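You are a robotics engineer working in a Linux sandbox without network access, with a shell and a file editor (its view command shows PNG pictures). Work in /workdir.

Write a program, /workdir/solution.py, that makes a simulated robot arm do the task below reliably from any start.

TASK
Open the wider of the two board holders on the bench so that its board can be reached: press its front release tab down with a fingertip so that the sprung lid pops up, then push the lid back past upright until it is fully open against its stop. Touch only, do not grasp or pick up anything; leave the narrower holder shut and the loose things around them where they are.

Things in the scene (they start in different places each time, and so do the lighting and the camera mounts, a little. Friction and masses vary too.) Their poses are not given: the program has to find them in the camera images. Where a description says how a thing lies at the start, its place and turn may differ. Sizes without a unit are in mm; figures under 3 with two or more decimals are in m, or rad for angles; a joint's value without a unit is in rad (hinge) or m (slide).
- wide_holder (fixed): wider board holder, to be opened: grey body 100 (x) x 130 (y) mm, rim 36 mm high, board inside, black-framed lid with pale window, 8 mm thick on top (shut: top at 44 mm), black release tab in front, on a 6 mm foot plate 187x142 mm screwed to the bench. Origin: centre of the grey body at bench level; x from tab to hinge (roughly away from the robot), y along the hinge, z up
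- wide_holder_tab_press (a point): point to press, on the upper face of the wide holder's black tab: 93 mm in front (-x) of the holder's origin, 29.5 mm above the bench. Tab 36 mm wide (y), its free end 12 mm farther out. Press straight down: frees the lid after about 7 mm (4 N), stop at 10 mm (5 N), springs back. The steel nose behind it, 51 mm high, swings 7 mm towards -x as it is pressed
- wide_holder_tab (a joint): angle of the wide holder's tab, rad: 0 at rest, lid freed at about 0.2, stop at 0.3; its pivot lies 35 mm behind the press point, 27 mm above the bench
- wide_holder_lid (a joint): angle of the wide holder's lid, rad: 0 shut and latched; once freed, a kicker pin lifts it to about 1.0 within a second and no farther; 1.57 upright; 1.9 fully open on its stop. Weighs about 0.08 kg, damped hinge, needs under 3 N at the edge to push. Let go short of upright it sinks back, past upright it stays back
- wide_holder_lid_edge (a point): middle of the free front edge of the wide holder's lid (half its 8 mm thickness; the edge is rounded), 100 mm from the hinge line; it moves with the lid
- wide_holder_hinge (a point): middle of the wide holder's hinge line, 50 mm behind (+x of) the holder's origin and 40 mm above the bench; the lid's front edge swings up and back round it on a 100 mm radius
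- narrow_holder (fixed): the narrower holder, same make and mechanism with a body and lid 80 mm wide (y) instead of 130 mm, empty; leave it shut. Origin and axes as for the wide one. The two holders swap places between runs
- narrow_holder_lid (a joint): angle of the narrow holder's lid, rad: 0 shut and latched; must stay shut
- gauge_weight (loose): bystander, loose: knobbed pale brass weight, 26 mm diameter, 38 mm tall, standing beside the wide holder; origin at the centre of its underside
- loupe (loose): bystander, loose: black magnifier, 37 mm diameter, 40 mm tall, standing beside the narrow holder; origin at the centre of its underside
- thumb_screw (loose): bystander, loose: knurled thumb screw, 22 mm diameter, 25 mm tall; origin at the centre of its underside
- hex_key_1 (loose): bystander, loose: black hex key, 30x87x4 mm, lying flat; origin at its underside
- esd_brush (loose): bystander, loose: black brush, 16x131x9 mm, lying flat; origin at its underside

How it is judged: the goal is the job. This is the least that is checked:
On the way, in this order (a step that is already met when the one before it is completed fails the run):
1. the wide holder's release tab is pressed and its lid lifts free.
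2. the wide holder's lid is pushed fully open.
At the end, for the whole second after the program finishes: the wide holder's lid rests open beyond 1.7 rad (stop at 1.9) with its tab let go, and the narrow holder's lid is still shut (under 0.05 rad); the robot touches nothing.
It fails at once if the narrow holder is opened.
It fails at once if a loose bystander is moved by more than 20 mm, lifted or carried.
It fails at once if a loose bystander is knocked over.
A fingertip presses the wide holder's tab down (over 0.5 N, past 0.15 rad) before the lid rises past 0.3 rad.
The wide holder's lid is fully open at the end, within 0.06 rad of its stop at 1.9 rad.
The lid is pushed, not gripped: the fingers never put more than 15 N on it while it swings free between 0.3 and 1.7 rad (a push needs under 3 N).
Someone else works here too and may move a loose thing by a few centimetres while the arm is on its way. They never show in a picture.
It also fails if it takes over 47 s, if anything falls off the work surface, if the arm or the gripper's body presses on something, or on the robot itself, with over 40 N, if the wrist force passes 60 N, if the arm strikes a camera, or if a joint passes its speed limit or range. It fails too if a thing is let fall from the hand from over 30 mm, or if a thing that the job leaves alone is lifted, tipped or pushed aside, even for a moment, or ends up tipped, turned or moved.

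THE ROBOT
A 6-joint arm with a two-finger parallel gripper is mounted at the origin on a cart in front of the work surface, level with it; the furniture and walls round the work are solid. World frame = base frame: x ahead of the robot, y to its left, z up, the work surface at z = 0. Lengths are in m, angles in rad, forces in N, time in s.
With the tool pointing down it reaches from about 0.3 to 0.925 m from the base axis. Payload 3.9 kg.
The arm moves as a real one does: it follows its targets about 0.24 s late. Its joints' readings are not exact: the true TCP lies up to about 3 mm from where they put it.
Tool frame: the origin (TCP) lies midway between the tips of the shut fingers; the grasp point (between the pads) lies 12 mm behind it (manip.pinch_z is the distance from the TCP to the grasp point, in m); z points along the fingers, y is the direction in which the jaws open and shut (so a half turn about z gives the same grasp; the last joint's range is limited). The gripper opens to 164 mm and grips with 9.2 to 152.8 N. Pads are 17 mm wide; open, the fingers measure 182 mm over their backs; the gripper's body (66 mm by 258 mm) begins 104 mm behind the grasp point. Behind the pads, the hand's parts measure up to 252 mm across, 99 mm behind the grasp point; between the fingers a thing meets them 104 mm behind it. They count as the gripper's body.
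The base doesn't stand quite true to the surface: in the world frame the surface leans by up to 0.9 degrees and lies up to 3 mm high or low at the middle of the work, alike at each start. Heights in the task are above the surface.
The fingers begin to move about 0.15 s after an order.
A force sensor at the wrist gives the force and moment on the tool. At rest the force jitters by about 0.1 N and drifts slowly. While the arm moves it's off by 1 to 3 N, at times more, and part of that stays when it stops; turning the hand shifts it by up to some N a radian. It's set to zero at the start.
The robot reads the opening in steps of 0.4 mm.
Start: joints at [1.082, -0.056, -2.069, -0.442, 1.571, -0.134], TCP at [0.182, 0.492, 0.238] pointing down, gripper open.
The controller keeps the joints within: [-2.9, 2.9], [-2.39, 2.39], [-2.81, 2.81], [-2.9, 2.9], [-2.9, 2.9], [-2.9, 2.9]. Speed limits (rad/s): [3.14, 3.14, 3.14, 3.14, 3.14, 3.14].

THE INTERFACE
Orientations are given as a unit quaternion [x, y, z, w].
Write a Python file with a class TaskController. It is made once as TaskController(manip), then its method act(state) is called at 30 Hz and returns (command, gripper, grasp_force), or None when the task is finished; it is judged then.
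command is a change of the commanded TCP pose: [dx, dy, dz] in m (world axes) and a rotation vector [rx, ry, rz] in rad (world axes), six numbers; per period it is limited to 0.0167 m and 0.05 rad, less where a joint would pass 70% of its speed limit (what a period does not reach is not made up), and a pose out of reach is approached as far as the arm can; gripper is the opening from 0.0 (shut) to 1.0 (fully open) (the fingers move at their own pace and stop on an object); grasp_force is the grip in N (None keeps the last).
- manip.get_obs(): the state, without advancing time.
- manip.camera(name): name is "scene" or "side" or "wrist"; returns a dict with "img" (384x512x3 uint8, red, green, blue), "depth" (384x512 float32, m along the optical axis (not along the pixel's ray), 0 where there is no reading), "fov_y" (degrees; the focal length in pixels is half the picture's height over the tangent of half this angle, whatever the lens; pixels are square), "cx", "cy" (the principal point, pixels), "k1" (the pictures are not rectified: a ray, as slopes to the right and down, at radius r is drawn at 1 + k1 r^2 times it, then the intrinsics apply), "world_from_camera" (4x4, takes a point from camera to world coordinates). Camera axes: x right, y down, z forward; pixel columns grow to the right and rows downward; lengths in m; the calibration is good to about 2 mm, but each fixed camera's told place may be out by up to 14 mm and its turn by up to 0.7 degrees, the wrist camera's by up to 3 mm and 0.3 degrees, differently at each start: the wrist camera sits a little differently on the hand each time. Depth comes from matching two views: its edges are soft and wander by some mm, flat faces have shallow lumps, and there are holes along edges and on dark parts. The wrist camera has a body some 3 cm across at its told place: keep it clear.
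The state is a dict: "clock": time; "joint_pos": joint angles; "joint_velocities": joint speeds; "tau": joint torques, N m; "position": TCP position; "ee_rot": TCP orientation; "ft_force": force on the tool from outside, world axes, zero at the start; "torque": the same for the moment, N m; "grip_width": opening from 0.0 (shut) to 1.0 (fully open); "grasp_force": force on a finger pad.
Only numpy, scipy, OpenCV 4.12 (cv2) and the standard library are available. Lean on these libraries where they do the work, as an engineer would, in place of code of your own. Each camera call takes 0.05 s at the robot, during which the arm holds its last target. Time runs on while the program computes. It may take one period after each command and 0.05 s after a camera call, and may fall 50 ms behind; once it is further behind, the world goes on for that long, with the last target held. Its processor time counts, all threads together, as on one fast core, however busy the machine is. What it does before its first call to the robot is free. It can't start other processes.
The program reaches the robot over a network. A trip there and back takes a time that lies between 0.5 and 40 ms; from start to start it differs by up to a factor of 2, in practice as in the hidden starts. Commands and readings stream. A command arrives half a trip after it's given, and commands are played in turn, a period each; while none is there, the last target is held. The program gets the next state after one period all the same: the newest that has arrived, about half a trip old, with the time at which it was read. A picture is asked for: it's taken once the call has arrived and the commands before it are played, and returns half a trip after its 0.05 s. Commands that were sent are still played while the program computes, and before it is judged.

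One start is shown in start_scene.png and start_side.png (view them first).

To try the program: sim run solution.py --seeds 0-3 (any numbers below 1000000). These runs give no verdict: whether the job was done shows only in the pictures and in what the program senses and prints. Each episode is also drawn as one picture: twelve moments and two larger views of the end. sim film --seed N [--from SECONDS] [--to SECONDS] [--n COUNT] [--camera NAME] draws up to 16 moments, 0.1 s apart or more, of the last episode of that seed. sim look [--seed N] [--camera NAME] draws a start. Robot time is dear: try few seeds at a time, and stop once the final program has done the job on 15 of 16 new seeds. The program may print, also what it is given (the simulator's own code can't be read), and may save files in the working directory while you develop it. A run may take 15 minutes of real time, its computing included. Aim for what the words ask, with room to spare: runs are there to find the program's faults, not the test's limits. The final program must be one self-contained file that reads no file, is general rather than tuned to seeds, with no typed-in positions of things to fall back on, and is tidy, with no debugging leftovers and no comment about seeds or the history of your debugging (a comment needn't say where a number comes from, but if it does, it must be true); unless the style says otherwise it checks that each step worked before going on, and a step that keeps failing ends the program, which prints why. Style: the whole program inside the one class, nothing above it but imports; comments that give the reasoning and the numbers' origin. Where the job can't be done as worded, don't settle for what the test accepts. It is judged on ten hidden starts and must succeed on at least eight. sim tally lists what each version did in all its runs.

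View /workdir/start_scene.png

View /workdir/start_side.png

```bash
cd /workdir; ls -la; sim --help; sim run --help; sim look --help; sim film --help; nproc
```

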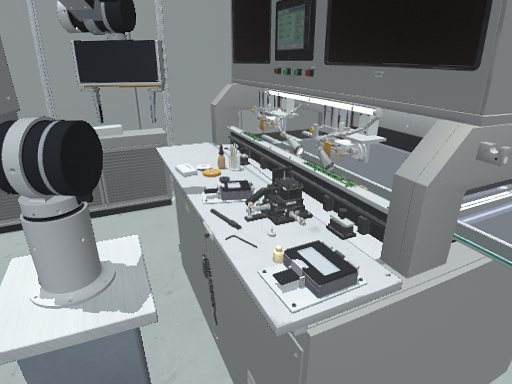

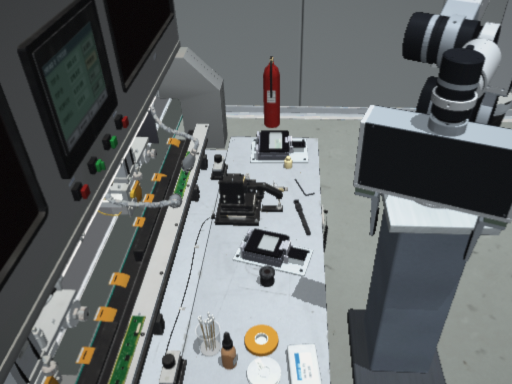

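```text
total 516
drwxr-xr-x  3 agent agent   4096 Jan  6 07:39 .
drwxr-xr-x 23 root  root    4096 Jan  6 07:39 ..
drwxr-xr-x  2 agent agent   4096 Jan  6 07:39 pics
-rw-r--r--  1 agent agent 258794 Jan  1  1970 start_scene.png
-rw-r--r--  1 agent agent 252908 Jan  1  1970 start_side.png
usage: sim [-h] {run,look,film,tally} ...

positional arguments:
  {run,look,film,tally}

options:
  -h, --help            show this help message and exit
usage: sim run [-h] [--seeds SEEDS] [--film] program

positional arguments:
  program

options:
  -h, --help     show this help message and exit
  --seeds SEEDS
  --film
usage: sim look [-h] [--seed SEED] [--camera CAMERA]

options:
  -h, --help       show this help message and exit
  --seed SEED
  --camera CAMERA
usage: sim film [-h] [--seed SEED] [--from START] [--to STOP] [--n N]
                [--camera CAMERA]

options:
  -h, --help       show this help message and exit
  --seed SEED
  --from START
  --to STOP
  --n N
  --camera CAMERA
4
```

```bash
cd /workdir; sim look --seed 1; sim look --seed 2 ; sim look --seed 1 --camera wrist; ls pics; python3 -c "import numpy,scipy,cv2;print(numpy.__version__,scipy.__version__)"; python3 -c "import matplotlib"
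```

```text
picture: /workdir/pics/look_1.png
picture: /workdir/pics/look_2.png
picture: /workdir/pics/look_3.png
look_1.png
look_2.png
look_3.png
2.3.5 1.16.1
Traceback (most recent call last):
  File "<string>", line 1, in <module>
    import matplotlib
ModuleNotFoundError: No module named 'matplotlib'
```

View /workdir/pics/look_1.png

View /workdir/pics/look_2.png

View /workdir/pics/look_3.png

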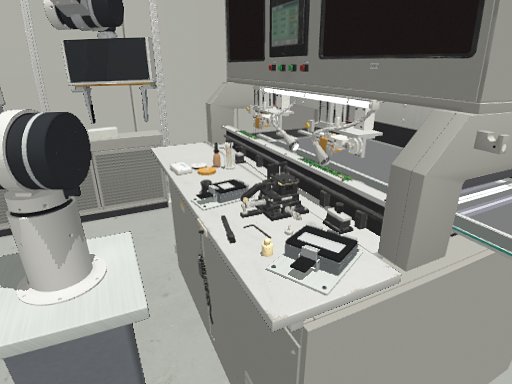

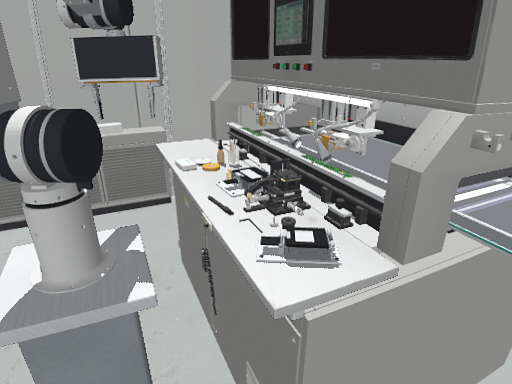

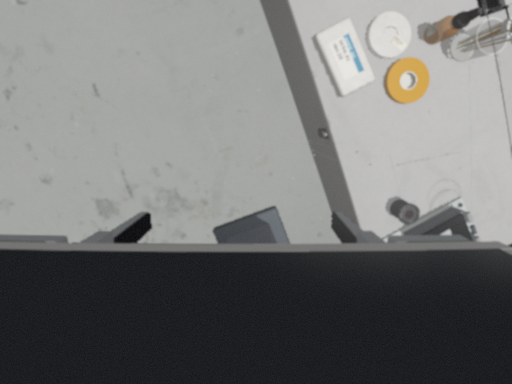

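```bash
cd /workdir; mkdir -p dev; cat > dev/dump.py <<'E'
import numpy as np, pickle, time
class TaskController:
    def __init__(s, manip):
        s.m=manip
        print([a for a in dir(manip) if not a.startswith('_')], manip.pinch_z)
    def act(s, st):
        d={n:s.m.camera(n) for n in('scene','side','wrist')}
        d['st']=st
        np.set_printoptions(precision=4,suppress=True)
        print(st)
        for n in ('scene','side','wrist'): print(n,{k:v for k,v in d[n].items() if k not in('img','depth')})
        pickle.dump(d,open('/workdir/dev/d_%d.pkl'%int(time.time()*1000),'wb'))
        return None
E
sim run dev/dump.py --seeds 0-3; ls dev pics
```

```text
seed 0: ran (1.55 s)
  peaks (forces smoothed over 0.04 s; joint_speed as a share of its limit): {'wrist_N': 0.04, 'joint_speed': 0.0}
  printed:
    ['MotionError', 'camera', 'get_obs', 'pinch_z'] 0.0115
    {'clock': 0.0, 'joint_pos': array([ 1.0818, -0.056 , -2.0695, -0.4414,  1.5708, -0.1343]), 'joint_velocities': array([ 0.0008, -0.0004, -0.0008, -0.0002, -0.0014,  0.0001]), 'tau': array([ -0.3546, -26.2508,  29.6001,  -7.8222,  -0.0325,   0.0056]), 'position': array([0.1822, 0.4919, 0.2379]), 'ee_rot': array([ 0.8208,  0.5712, -0.0006,  0.0003]), 'ft_force': array([0., 0., 0.]), 'torque': array([-0.0001, -0.0007,  0.0004]), 'grasp_force': 0.0, 'grip_width': 0.9994879921979763}
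    scene {'fov_y': 61.35870703638855, 'cx': 259.6467672301969, 'cy': 191.91484694196288, 'k1': -0.06504721966264272, 'world_from_camera': array([[ 0.9019, -0.1944,  0.3858,  0.1239],
           [-0.4293, -0.3042,  0.8504, -0.6896],
           [-0.048 , -0.9326, -0.3578,  0.402 ],
           [ 0.    ,  0.    ,  0.    ,  1.    ]])}
    side {'fov_y': 43.64666809741985, 'cx': 267.53862413509796, 'cy': 196.79028941822483, 'k1': 0.009085954762143628, 'world_from_camera': array([[-0.9966, -0.057 ,  0.0598,  0.4113],
           [-0.0823,  0.6204, -0.78  ,  1.1553],
           [ 0.0074, -0.7822, -0.623 ,  0.8759],
           [ 0.    ,  0.    ,  0.    ,  1.    ]])}
    wrist {'fov_y': 70.93555528524745, 'cx': 260.76516925877615, 'cy': 190.31633328587085, 'k1': -0.05041816524635247, 'world_from_camera': array([[ 0.9376, -0.3381, -0.0814,  0.2267],
           [-0.3478, -0.9119, -0.218 ,  0.5627],
           [-0.0005,  0.2327, -0.9725,  0.4701],
           [ 0.    ,  0.    ,  0.    ,  1.    ]])}
seed 1: ran (1.57 s)
  peaks (forces smoothed over 0.04 s; joint_speed as a share of its limit): {'wrist_N': 0.04, 'joint_speed': 0.0}
  printed:
    ['MotionError', 'camera', 'get_obs', 'pinch_z'] 0.0115
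    {'clock': 0.0, 'joint_pos': array([ 1.0818, -0.056 , -2.0695, -0.4414,  1.5708, -0.1342]), 'joint_velocities': array([-0.    ,  0.0002, -0.0006,  0.0003,  0.001 ,  0.0012]), 'tau': array([ -0.3515, -26.2693,  29.6071,  -7.8201,  -0.0169,   0.0131]), 'position': array([0.1822, 0.4919, 0.2379]), 'ee_rot': array([ 0.8208,  0.5712, -0.0006,  0.0003]), 'ft_force': array([0., 0., 0.]), 'torque': array([0.0085, 0.0056, 0.0032]), 'grasp_force': 0.0, 'grip_width': 0.9994879921979763}
    scene {'fov_y': 61.35870703638855, 'cx': 259.6467672301969, 'cy': 191.91484694196288, 'k1': -0.06504721966264272, 'world_from_camera': array([[ 0.9017, -0.1694,  0.3977,  0.1435],
           [-0.432 , -0.3202,  0.8431, -0.6689],
           [-0.0155, -0.9321, -0.362 ,  0.3969],
           [ 0.    ,  0.    ,  0.    ,  1.    ]])}
    side {'fov_y': 43.64666809741985, 'cx': 267.53862413509796, 'cy': 196.79028941822483, 'k1': 0.009085954762143628, 'world_from_camera': array([[-0.998 , -0.0464,  0.0425,  0.4295],
           [-0.0623,  0.6287, -0.7751,  1.1594],
           [ 0.0093, -0.7762, -0.6304,  0.8998],
           [ 0.    ,  0.    ,  0.    ,  1.    ]])}
    wrist {'fov_y': 70.93555528524745, 'cx': 260.76516925877615, 'cy': 190.31633328587085, 'k1': -0.05041816524635247, 'world_from_camera': array([[ 0.9376, -0.3381, -0.0814,  0.2267],
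           [-0.3478, -0.9119, -0.218 ,  0.5627],
           [-0.0005,  0.2327, -0.9725,  0.4701],
           [ 0.    ,  0.    ,  0.    ,  1.    ]])}
seed 2: ran (1.53 s)
  peaks (forces smoothed over 0.04 s; joint_speed as a share of its limit): {'wrist_N': 0.04, 'joint_speed': 0.0}
  printed:
    ['MotionError', 'camera', 'get_obs', 'pinch_z'] 0.0115
    {'clock': 0.0, 'joint_pos': array([ 1.0819, -0.056 , -2.0695, -0.4414,  1.5708, -0.1342]), 'joint_velocities': array([-0.0002, -0.0005,  0.0013,  0.0008,  0.0004, -0.0008]), 'tau': array([ -0.3545, -26.2818,  29.5995,  -7.8225,  -0.0313,  -0.0103]), 'position': array([0.1822, 0.4919, 0.2379]), 'ee_rot': array([ 0.8208,  0.5712, -0.0006,  0.0003]), 'ft_force': array([0., 0., 0.]), 'torque': array([-0.0001,  0.0012,  0.0009]), 'grasp_force': 0.0, 'grip_width': 0.9994879921979763}
    scene {'fov_y': 61.35870703638855, 'cx': 259.6467672301969, 'cy': 191.91484694196288, 'k1': -0.06504721966264272, 'world_from_camera': array([[ 0.9051, -0.1651,  0.3918,  0.1167],
           [-0.425 , -0.3287,  0.8434, -0.6834],
           [-0.0104, -0.9299, -0.3677,  0.4028],
           [ 0.    ,  0.    ,  0.    ,  1.    ]])}
    side {'fov_y': 43.64666809741985, 'cx': 267.53862413509796, 'cy': 196.79028941822483, 'k1': 0.009085954762143628, 'world_from_camera': array([[-0.9968, -0.0407,  0.0683,  0.4367],
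           [-0.0786,  0.6362, -0.7675,  1.1593],
           [-0.0122, -0.7705, -0.6373,  0.8962],
           [ 0.    ,  0.    ,  0.    ,  1.    ]])}
    wrist {'fov_y': 70.93555528524745, 'cx': 260.76516925877615, 'cy': 190.31633328587085, 'k1': -0.05041816524635247, 'world_from_camera': array([[ 0.9376, -0.3381, -0.0814,  0.2267],
           [-0.3478, -0.9119, -0.218 ,  0.5627],
           [-0.0005,  0.2327, -0.9725,  0.4701],
           [ 0.    ,  0.    ,  0.    ,  1.    ]])}
seed 3: ran (1.56 s)
  peaks (forces smoothed over 0.04 s; joint_speed as a share of its limit): {'wrist_N': 0.04, 'joint_speed': 0.0}
  printed:
    ['MotionError', 'camera', 'get_obs', 'pinch_z'] 0.0115
    {'clock': 0.0, 'joint_pos': array([ 1.0818, -0.056 , -2.0696, -0.4414,  1.5709, -0.1342]), 'joint_velocities': array([-0.0004,  0.0006,  0.0006,  0.0011, -0.0006, -0.0005]), 'tau': array([ -0.3664, -26.3027,  29.5964,  -7.8066,  -0.0246,  -0.0021]), 'position': array([0.1822, 0.4919, 0.2379]), 'ee_rot': array([ 0.8208,  0.5712, -0.0006,  0.0003]), 'ft_force': array([0., 0., 0.]), 'torque': array([-0.0067,  0.001 ,  0.0051]), 'grasp_force': 0.0, 'grip_width': 0.9994879921979763}
    scene {'fov_y': 61.35870703638855, 'cx': 259.6467672301969, 'cy': 191.91484694196288, 'k1': -0.06504721966264272, 'world_from_camera': array([[ 0.9161, -0.1341,  0.3779,  0.1289],
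           [-0.4007, -0.3392,  0.8511, -0.67  ],
           [ 0.0141, -0.9311, -0.3645,  0.4075],
           [ 0.    ,  0.    ,  0.    ,  1.    ]])}
    side {'fov_y': 43.64666809741985, 'cx': 267.53862413509796, 'cy': 196.79028941822483, 'k1': 0.009085954762143628, 'world_from_camera': array([[-0.9924, -0.0997,  0.0716,  0.411 ],
           [-0.1185,  0.6263, -0.7705,  1.1604],
           [ 0.032 , -0.7732, -0.6334,  0.8946],
           [ 0.    ,  0.    ,  0.    ,  1.    ]])}
    wrist {'fov_y': 70.93555528524745, 'cx': 260.76516925877615, 'cy': 190.31633328587085, 'k1': -0.05041816524635247, 'world_from_camera': array([[ 0.9376, -0.3381, -0.0814,  0.2267],
           [-0.3478, -0.9119, -0.218 ,  0.5627],
           [-0.0005,  0.2327, -0.9725,  0.4701],
           [ 0.    ,  0.    ,  0.    ,  1.    ]])}
4 run
dev:
d_1799221263612.pkl
d_1799221263657.pkl
d_1799221264331.pkl
d_1799221264338.pkl
dump.py

pics:
look_1.png
look_2.png
look_3.png
```

```bash
cd /workdir; cat > dev/u.py <<'E'
import numpy as np,cv2,pickle,glob
def cloud(c):
    h,w=c['depth'].shape
    f=h/2/np.tan(np.radians(c['fov_y'])/2)
    u,v=np.meshgrid(np.arange(w),np.arange(h))
    d=np.stack([(u-c['cx'])/f,(v-c['cy'])/f],-1); r=d.copy()
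    for _ in range(6): r=d/(1+c['k1']*(r**2).sum(-1,keepdims=True))
    p=np.dstack([r,np.ones((h,w))])*c['depth'][...,None]
    T=c['world_from_camera']
    return p@T[:3,:3].T+T[:3,3], c['depth']>0
def top(cs,x0=.2,x1=1.0,y0=-.6,y1=.7,res=.002,zmin=-.02,zmax=.12,zc=.6):
    H=int((x1-x0)/res);W=int((y1-y0)/res)
    Z=np.full((H,W),-9.);C=np.zeros((H,W,3),np.uint8)
    for c in cs:
        P,ok=cloud(c);p=P[ok];col=c['img'][ok]
        i=((x1-p[:,0])/res).astype(int);j=((y1-p[:,1])/res).astype(int)
        k=(i>=0)&(i<H)&(j>=0)&(j<W)&(p[:,2]<zc)
        p,col,i,j=p[k],col[k],i[k],j[k];o=np.argsort(p[:,2]);p,col,i,j=p[o],col[o],i[o],j[o]
        k=p[:,2]>Z[i,j];Z[i[k],j[k]]=p[k,2];C[i[k],j[k]]=col[k,::-1]
    z=cv2.applyColorMap((np.clip((Z-zmin)/(zmax-zmin),0,1)*255).astype(np.uint8),cv2.COLORMAP_TURBO);z[Z<-8]=0
    return z,C
E
cd dev; python3 -c "
from u import *
ds=[pickle.load(open(f,'rb')) for f in sorted(glob.glob('d_*'))]
cv2.imwrite('a.png',np.vstack([np.hstack([top([d['scene']],zc=.2)[0],top([d['side']],zc=.2)[0],top([d['side']],zc=.2)[1]]) for d in ds]))
d=ds[0]
cv2.imwrite('b.png',np.hstack(top([d['scene'],d['side']],zmax=.8,zc=.9,x0=0,x1=1.1)))
for n in ('scene','side'):
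  P,ok=cloud(d[n]);p=P[ok];p=p[(abs(p[:,1])<.35)&(p[:,0]>.3)]
  for z in np.arange(0.05,.9,.05):
    q=p[(p[:,2]>z)&(p[:,2]<z+.05)]
    if len(q):print(n,round(z,2),np.percentile(q[:,0],[0,1,10]).round(3))
"
```

View /workdir/dev/a.png

View /workdir/dev/b.png

```text
scene 0.05 [0.413 0.481 0.607]
scene 0.1 [0.562 0.572 0.658]
scene 0.15 [0.657 0.658 0.66 ]
scene 0.2 [0.659 0.66  0.671]
scene 0.25 [0.703 0.707 0.722]
scene 0.3 [0.752 0.756 0.785]
scene 0.35 [0.77  0.785 0.788]
scene 0.4 [0.774 0.782 0.788]
scene 0.45 [0.775 0.778 0.79 ]
scene 0.5 [0.771 0.774 0.789]
scene 0.55 [0.773 0.775 0.779]
scene 0.6 [0.78  0.78  0.781]
side 0.05 [0.405 0.472 0.568]
side 0.1 [0.548 0.553 0.606]
side 0.15 [0.652 0.654 0.676]
side 0.2 [0.654 0.658 0.678]
side 0.25 [0.687 0.69  0.705]
side 0.3 [0.73  0.735 0.763]
side 0.35 [0.765 0.767 0.774]
side 0.4 [0.767 0.769 0.775]
side 0.45 [0.766 0.767 0.773]
side 0.5 [0.769 0.77  0.775]
side 0.55 [0.769 0.769 0.771]
side 0.6 [0.77  0.77  0.772]
```

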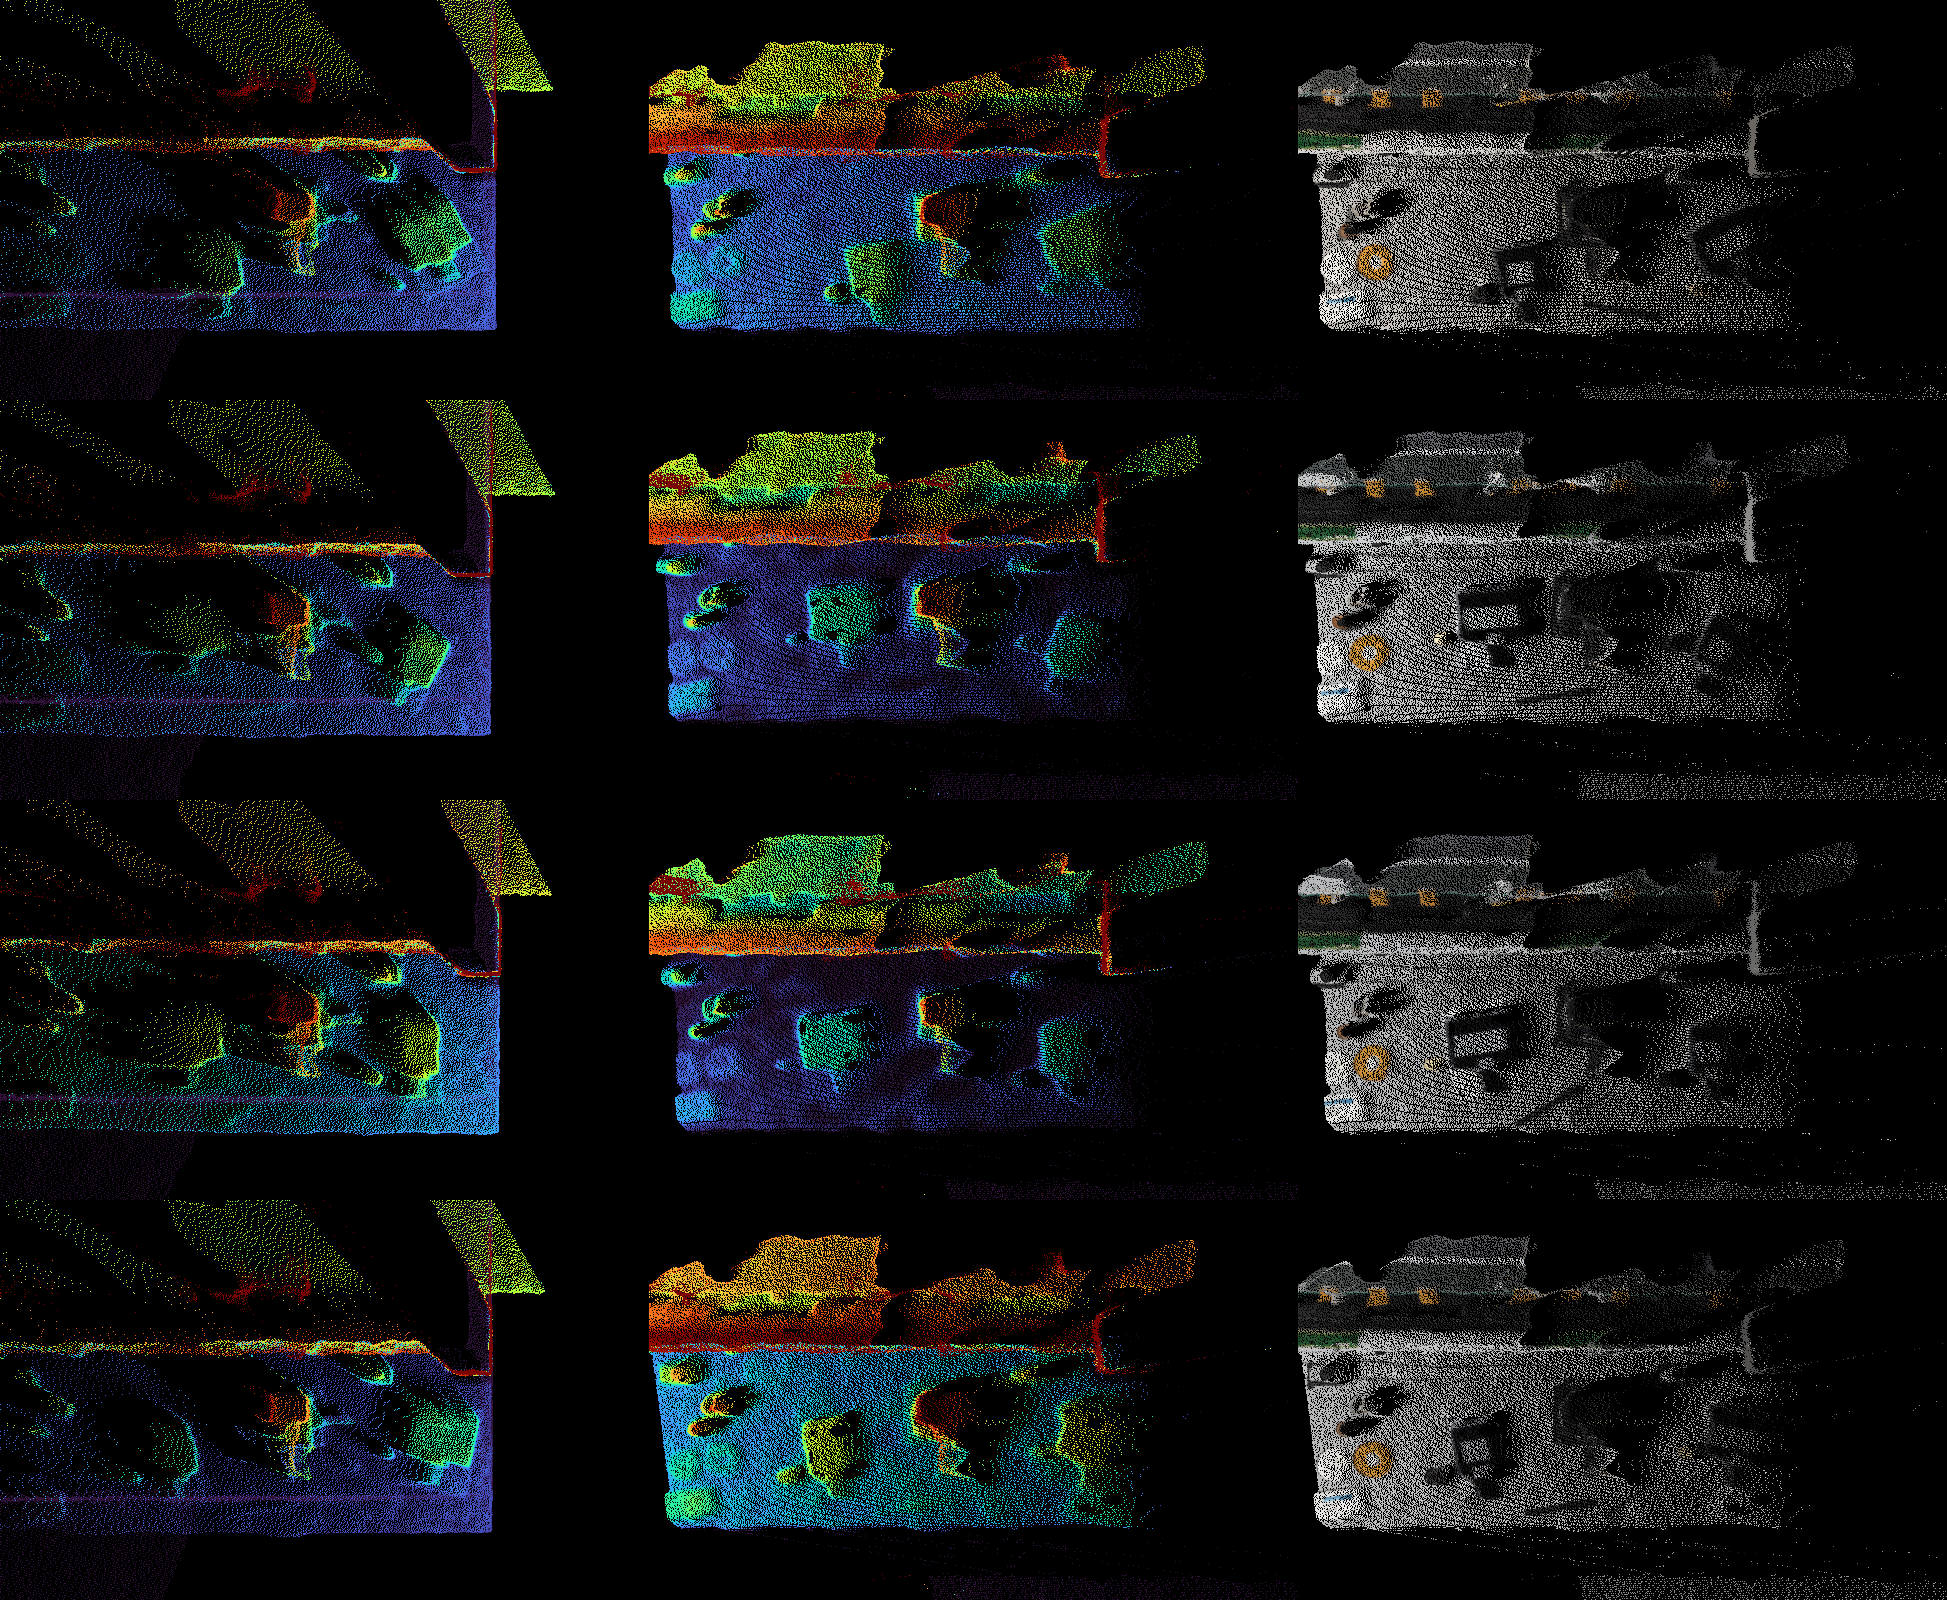

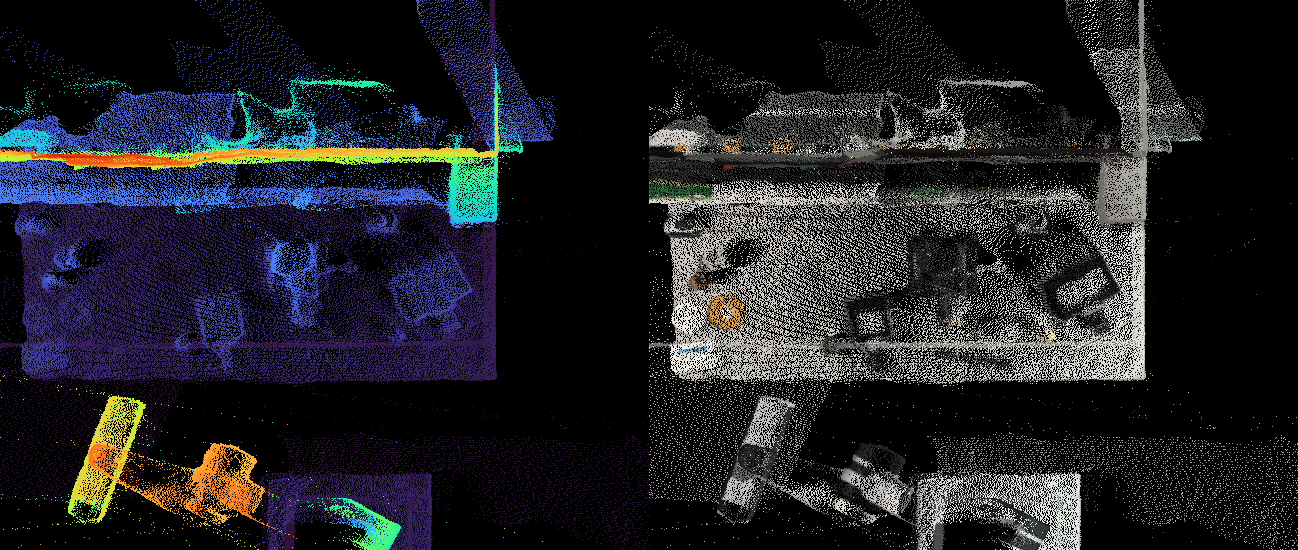

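```bash
cd /workdir; cat > dev/dump2.py <<'E'
import numpy as np, pickle, time
from scipy.spatial.transform import Rotation as R
class TaskController:
    def __init__(s, manip):
        s.m=manip; s.g=s.run()
    def act(s, st):
        s.st=st
        return next(s.g,None)
    def move(s,p,r,T):
        n=int(T*30); dp=np.array(p)-s.p; dr=(r*s.r.inv()).as_rotvec()
        t=np.linspace(0,1,n+1); 
        for d in np.diff(t*t*(3-2*t)): yield np.r_[dp*d,dr*d],0.,20.
        s.p=np.array(p);s.r=r
        for i in range(20): yield np.zeros(6),0.,20.
        print(s.st['clock'],s.st['position']-s.p,s.st['joint_pos'],s.st['ft_force'],s.st['grip_width'])
    def run(s):
        np.set_printoptions(precision=4,suppress=True)
        s.p=s.st['position'].copy(); s.r=R.from_quat(s.st['ee_rot'])
        d={n:s.m.camera(n) for n in('scene','side')}
        down=R.from_quat([1,0,0,0])
        for k,p,T in (('l',(.43,.27,.16),2),('m',(.42,.05,.26),1.5),('r',(.45,-.17,.16),1.5)):
            yield from s.move(p,down,T)
            d[k]=s.m.camera('wrist'); d[k+'2']=s.m.camera('wrist'); d[k+'st']=s.st
        d['scene2']=s.m.camera('scene')
        pickle.dump(d,open('/workdir/dev/e_%d.pkl'%int(time.time()*1000),'wb'))
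E
sim run dev/dump2.py --seeds 0-5; cd dev;  python3 -c "
from u import *
ds=[pickle.load(open(f,'rb')) for f in sorted(glob.glob('e_*'))]
cv2.imwrite('a.png',np.vstack([np.hstack([d[k]['img'][:260,:,::-1] for k in 'lmr']) for d in ds]))
def hz(c):
  P,ok=cloud(c);z=cv2.applyColorMap((np.clip((P[...,2]+.01)/.08,0,1)*255).astype(np.uint8),cv2.COLORMAP_TURBO);z[~ok]=0;return z[:260]
cv2.imwrite('b.png',np.vstack([np.hstack([hz(d[k]) for k in 'lmr']) for d in ds]))
cv2.imwrite('c.png',cv2.resize(ds[0]['scene2']['img'][...,::-1],None,fx=2,fy=2))
"
```

View /workdir/dev/a.png

View /workdir/dev/b.png

View /workdir/dev/c.png

```text
seed 0: ran (9.05 s)
  peaks (forces smoothed over 0.04 s; joint_speed as a share of its limit): {'wrist_N': 1.16, 'joint_speed': 0.16}
  printed:
    2.8167 [0.0001 0.0005 0.0006] [ 0.4232  0.0228 -2.2541 -0.7073  1.5702  0.4228] [ 0.902  -0.833  -0.3442] 0.002425941728635865
    5.15 [0.0001 0.0005 0.0004] [-0.047  -0.3508 -2.2221 -0.3017  1.5705 -0.0471] [ 0.309  -0.7639 -0.4534] 0.002425941728635865
    7.4833 [0.0002 0.0006 0.0007] [-0.5068 -0.0426 -2.3185 -0.7064  1.5713 -0.507 ] [ 1.0078 -0.7093 -0.3535] 0.002425941728635865
seed 1: ran (9.12 s)
  peaks (forces smoothed over 0.04 s; joint_speed as a share of its limit): {'wrist_N': 1.17, 'joint_speed': 0.16}
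  printed:
    2.825 [0.     0.0005 0.0006] [ 0.4232  0.0228 -2.2541 -0.7072  1.5702  0.4226] [-0.8155  0.4491 -0.2326] 0.002425941728635865
    5.175 [0.0001 0.0005 0.0005] [-0.0469 -0.3508 -2.2221 -0.3017  1.5705 -0.0471] [-0.6582  0.1582  0.2321] 0.002425941728635865
    7.525 [0.0002 0.0006 0.0007] [-0.5068 -0.0426 -2.3185 -0.7064  1.5713 -0.507 ] [-1.1483  0.1831  0.006 ] 0.002425941728635865
seed 2: ran (9.01 s)
  peaks (forces smoothed over 0.04 s; joint_speed as a share of its limit): {'wrist_N': 1.16, 'joint_speed': 0.16}
  printed:
    2.8167 [0.0001 0.0005 0.0006] [ 0.4232  0.0228 -2.2541 -0.7073  1.5702  0.4227] [-0.1673 -0.4681 -0.0111] 0.002425941728635865
    5.1417 [0.0002 0.0005 0.0005] [-0.047  -0.3507 -2.222  -0.3017  1.5705 -0.0471] [-0.0485 -0.3112  0.0475] 0.002425941728635865
    7.4667 [0.0002 0.0005 0.0007] [-0.5069 -0.0425 -2.3184 -0.7064  1.5714 -0.507 ] [-0.5562  0.0127  0.0679] 0.002425941728635865
seed 3: ran (9.07 s)
  peaks (forces smoothed over 0.04 s; joint_speed as a share of its limit): {'wrist_N': 1.16, 'joint_speed': 0.16}
  printed:
    2.825 [0.0001 0.0005 0.0006] [ 0.4232  0.0229 -2.254  -0.7072  1.5702  0.4228] [-0.2118 -0.3867 -0.475 ] 0.002425941728635865
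    5.1583 [0.0002 0.0005 0.0004] [-0.0469 -0.3507 -2.222  -0.3016  1.5704 -0.0471] [ 0.0336 -0.4806 -0.691 ] 0.002425941728635865
    7.5 [0.0002 0.0006 0.0007] [-0.5068 -0.0426 -2.3184 -0.7064  1.5713 -0.507 ] [-0.0379 -0.4849 -0.5744] 0.002425941728635865
seed 4: ran (9.07 s)
  peaks (forces smoothed over 0.04 s; joint_speed as a share of its limit): {'wrist_N': 1.15, 'joint_speed': 0.16}
  printed:
    2.825 [0.0001 0.0005 0.0007] [ 0.4231  0.0228 -2.254  -0.7073  1.5702  0.4228] [0.0429 1.162  0.2376] 0.002425941728635865
    5.1583 [0.0002 0.0005 0.0005] [-0.0469 -0.3508 -2.2221 -0.3017  1.5705 -0.047 ] [ 0.3678  1.1266 -0.276 ] 0.002425941728635865
    7.5 [0.0002 0.0006 0.0007] [-0.5069 -0.0425 -2.3184 -0.7064  1.5714 -0.507 ] [ 0.412   0.9771 -0.077 ] 0.002425941728635865
seed 5: ran (9.08 s)
  peaks (forces smoothed over 0.04 s; joint_speed as a share of its limit): {'wrist_N': 1.16, 'joint_speed': 0.16}
  printed:
    2.825 [0.0001 0.0005 0.0006] [ 0.4232  0.0229 -2.2541 -0.7072  1.5702  0.4228] [ 0.3622 -0.6019  0.0557] 0.002425941728635865
    5.1667 [0.0001 0.0004 0.0004] [-0.047  -0.3507 -2.2221 -0.3016  1.5704 -0.0471] [ 0.6396 -0.0258  0.193 ] 0.002425941728635865
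    7.5 [0.0002 0.0006 0.0006] [-0.5068 -0.0425 -2.3184 -0.7064  1.5713 -0.5069] [ 0.6416 -0.4336 -0.098 ] 0.002425941728635865
seed 0 drawn, picture: /workdir/pics/film_10_0.png
seed 1 drawn, picture: /workdir/pics/film_10_1.png
seed 2 drawn, picture: /workdir/pics/film_10_2.png
seed 3 drawn, picture: /workdir/pics/film_10_3.png
seed 4 drawn, picture: /workdir/pics/film_10_4.png
seed 5 drawn, picture: /workdir/pics/film_10_5.png
6 run
```

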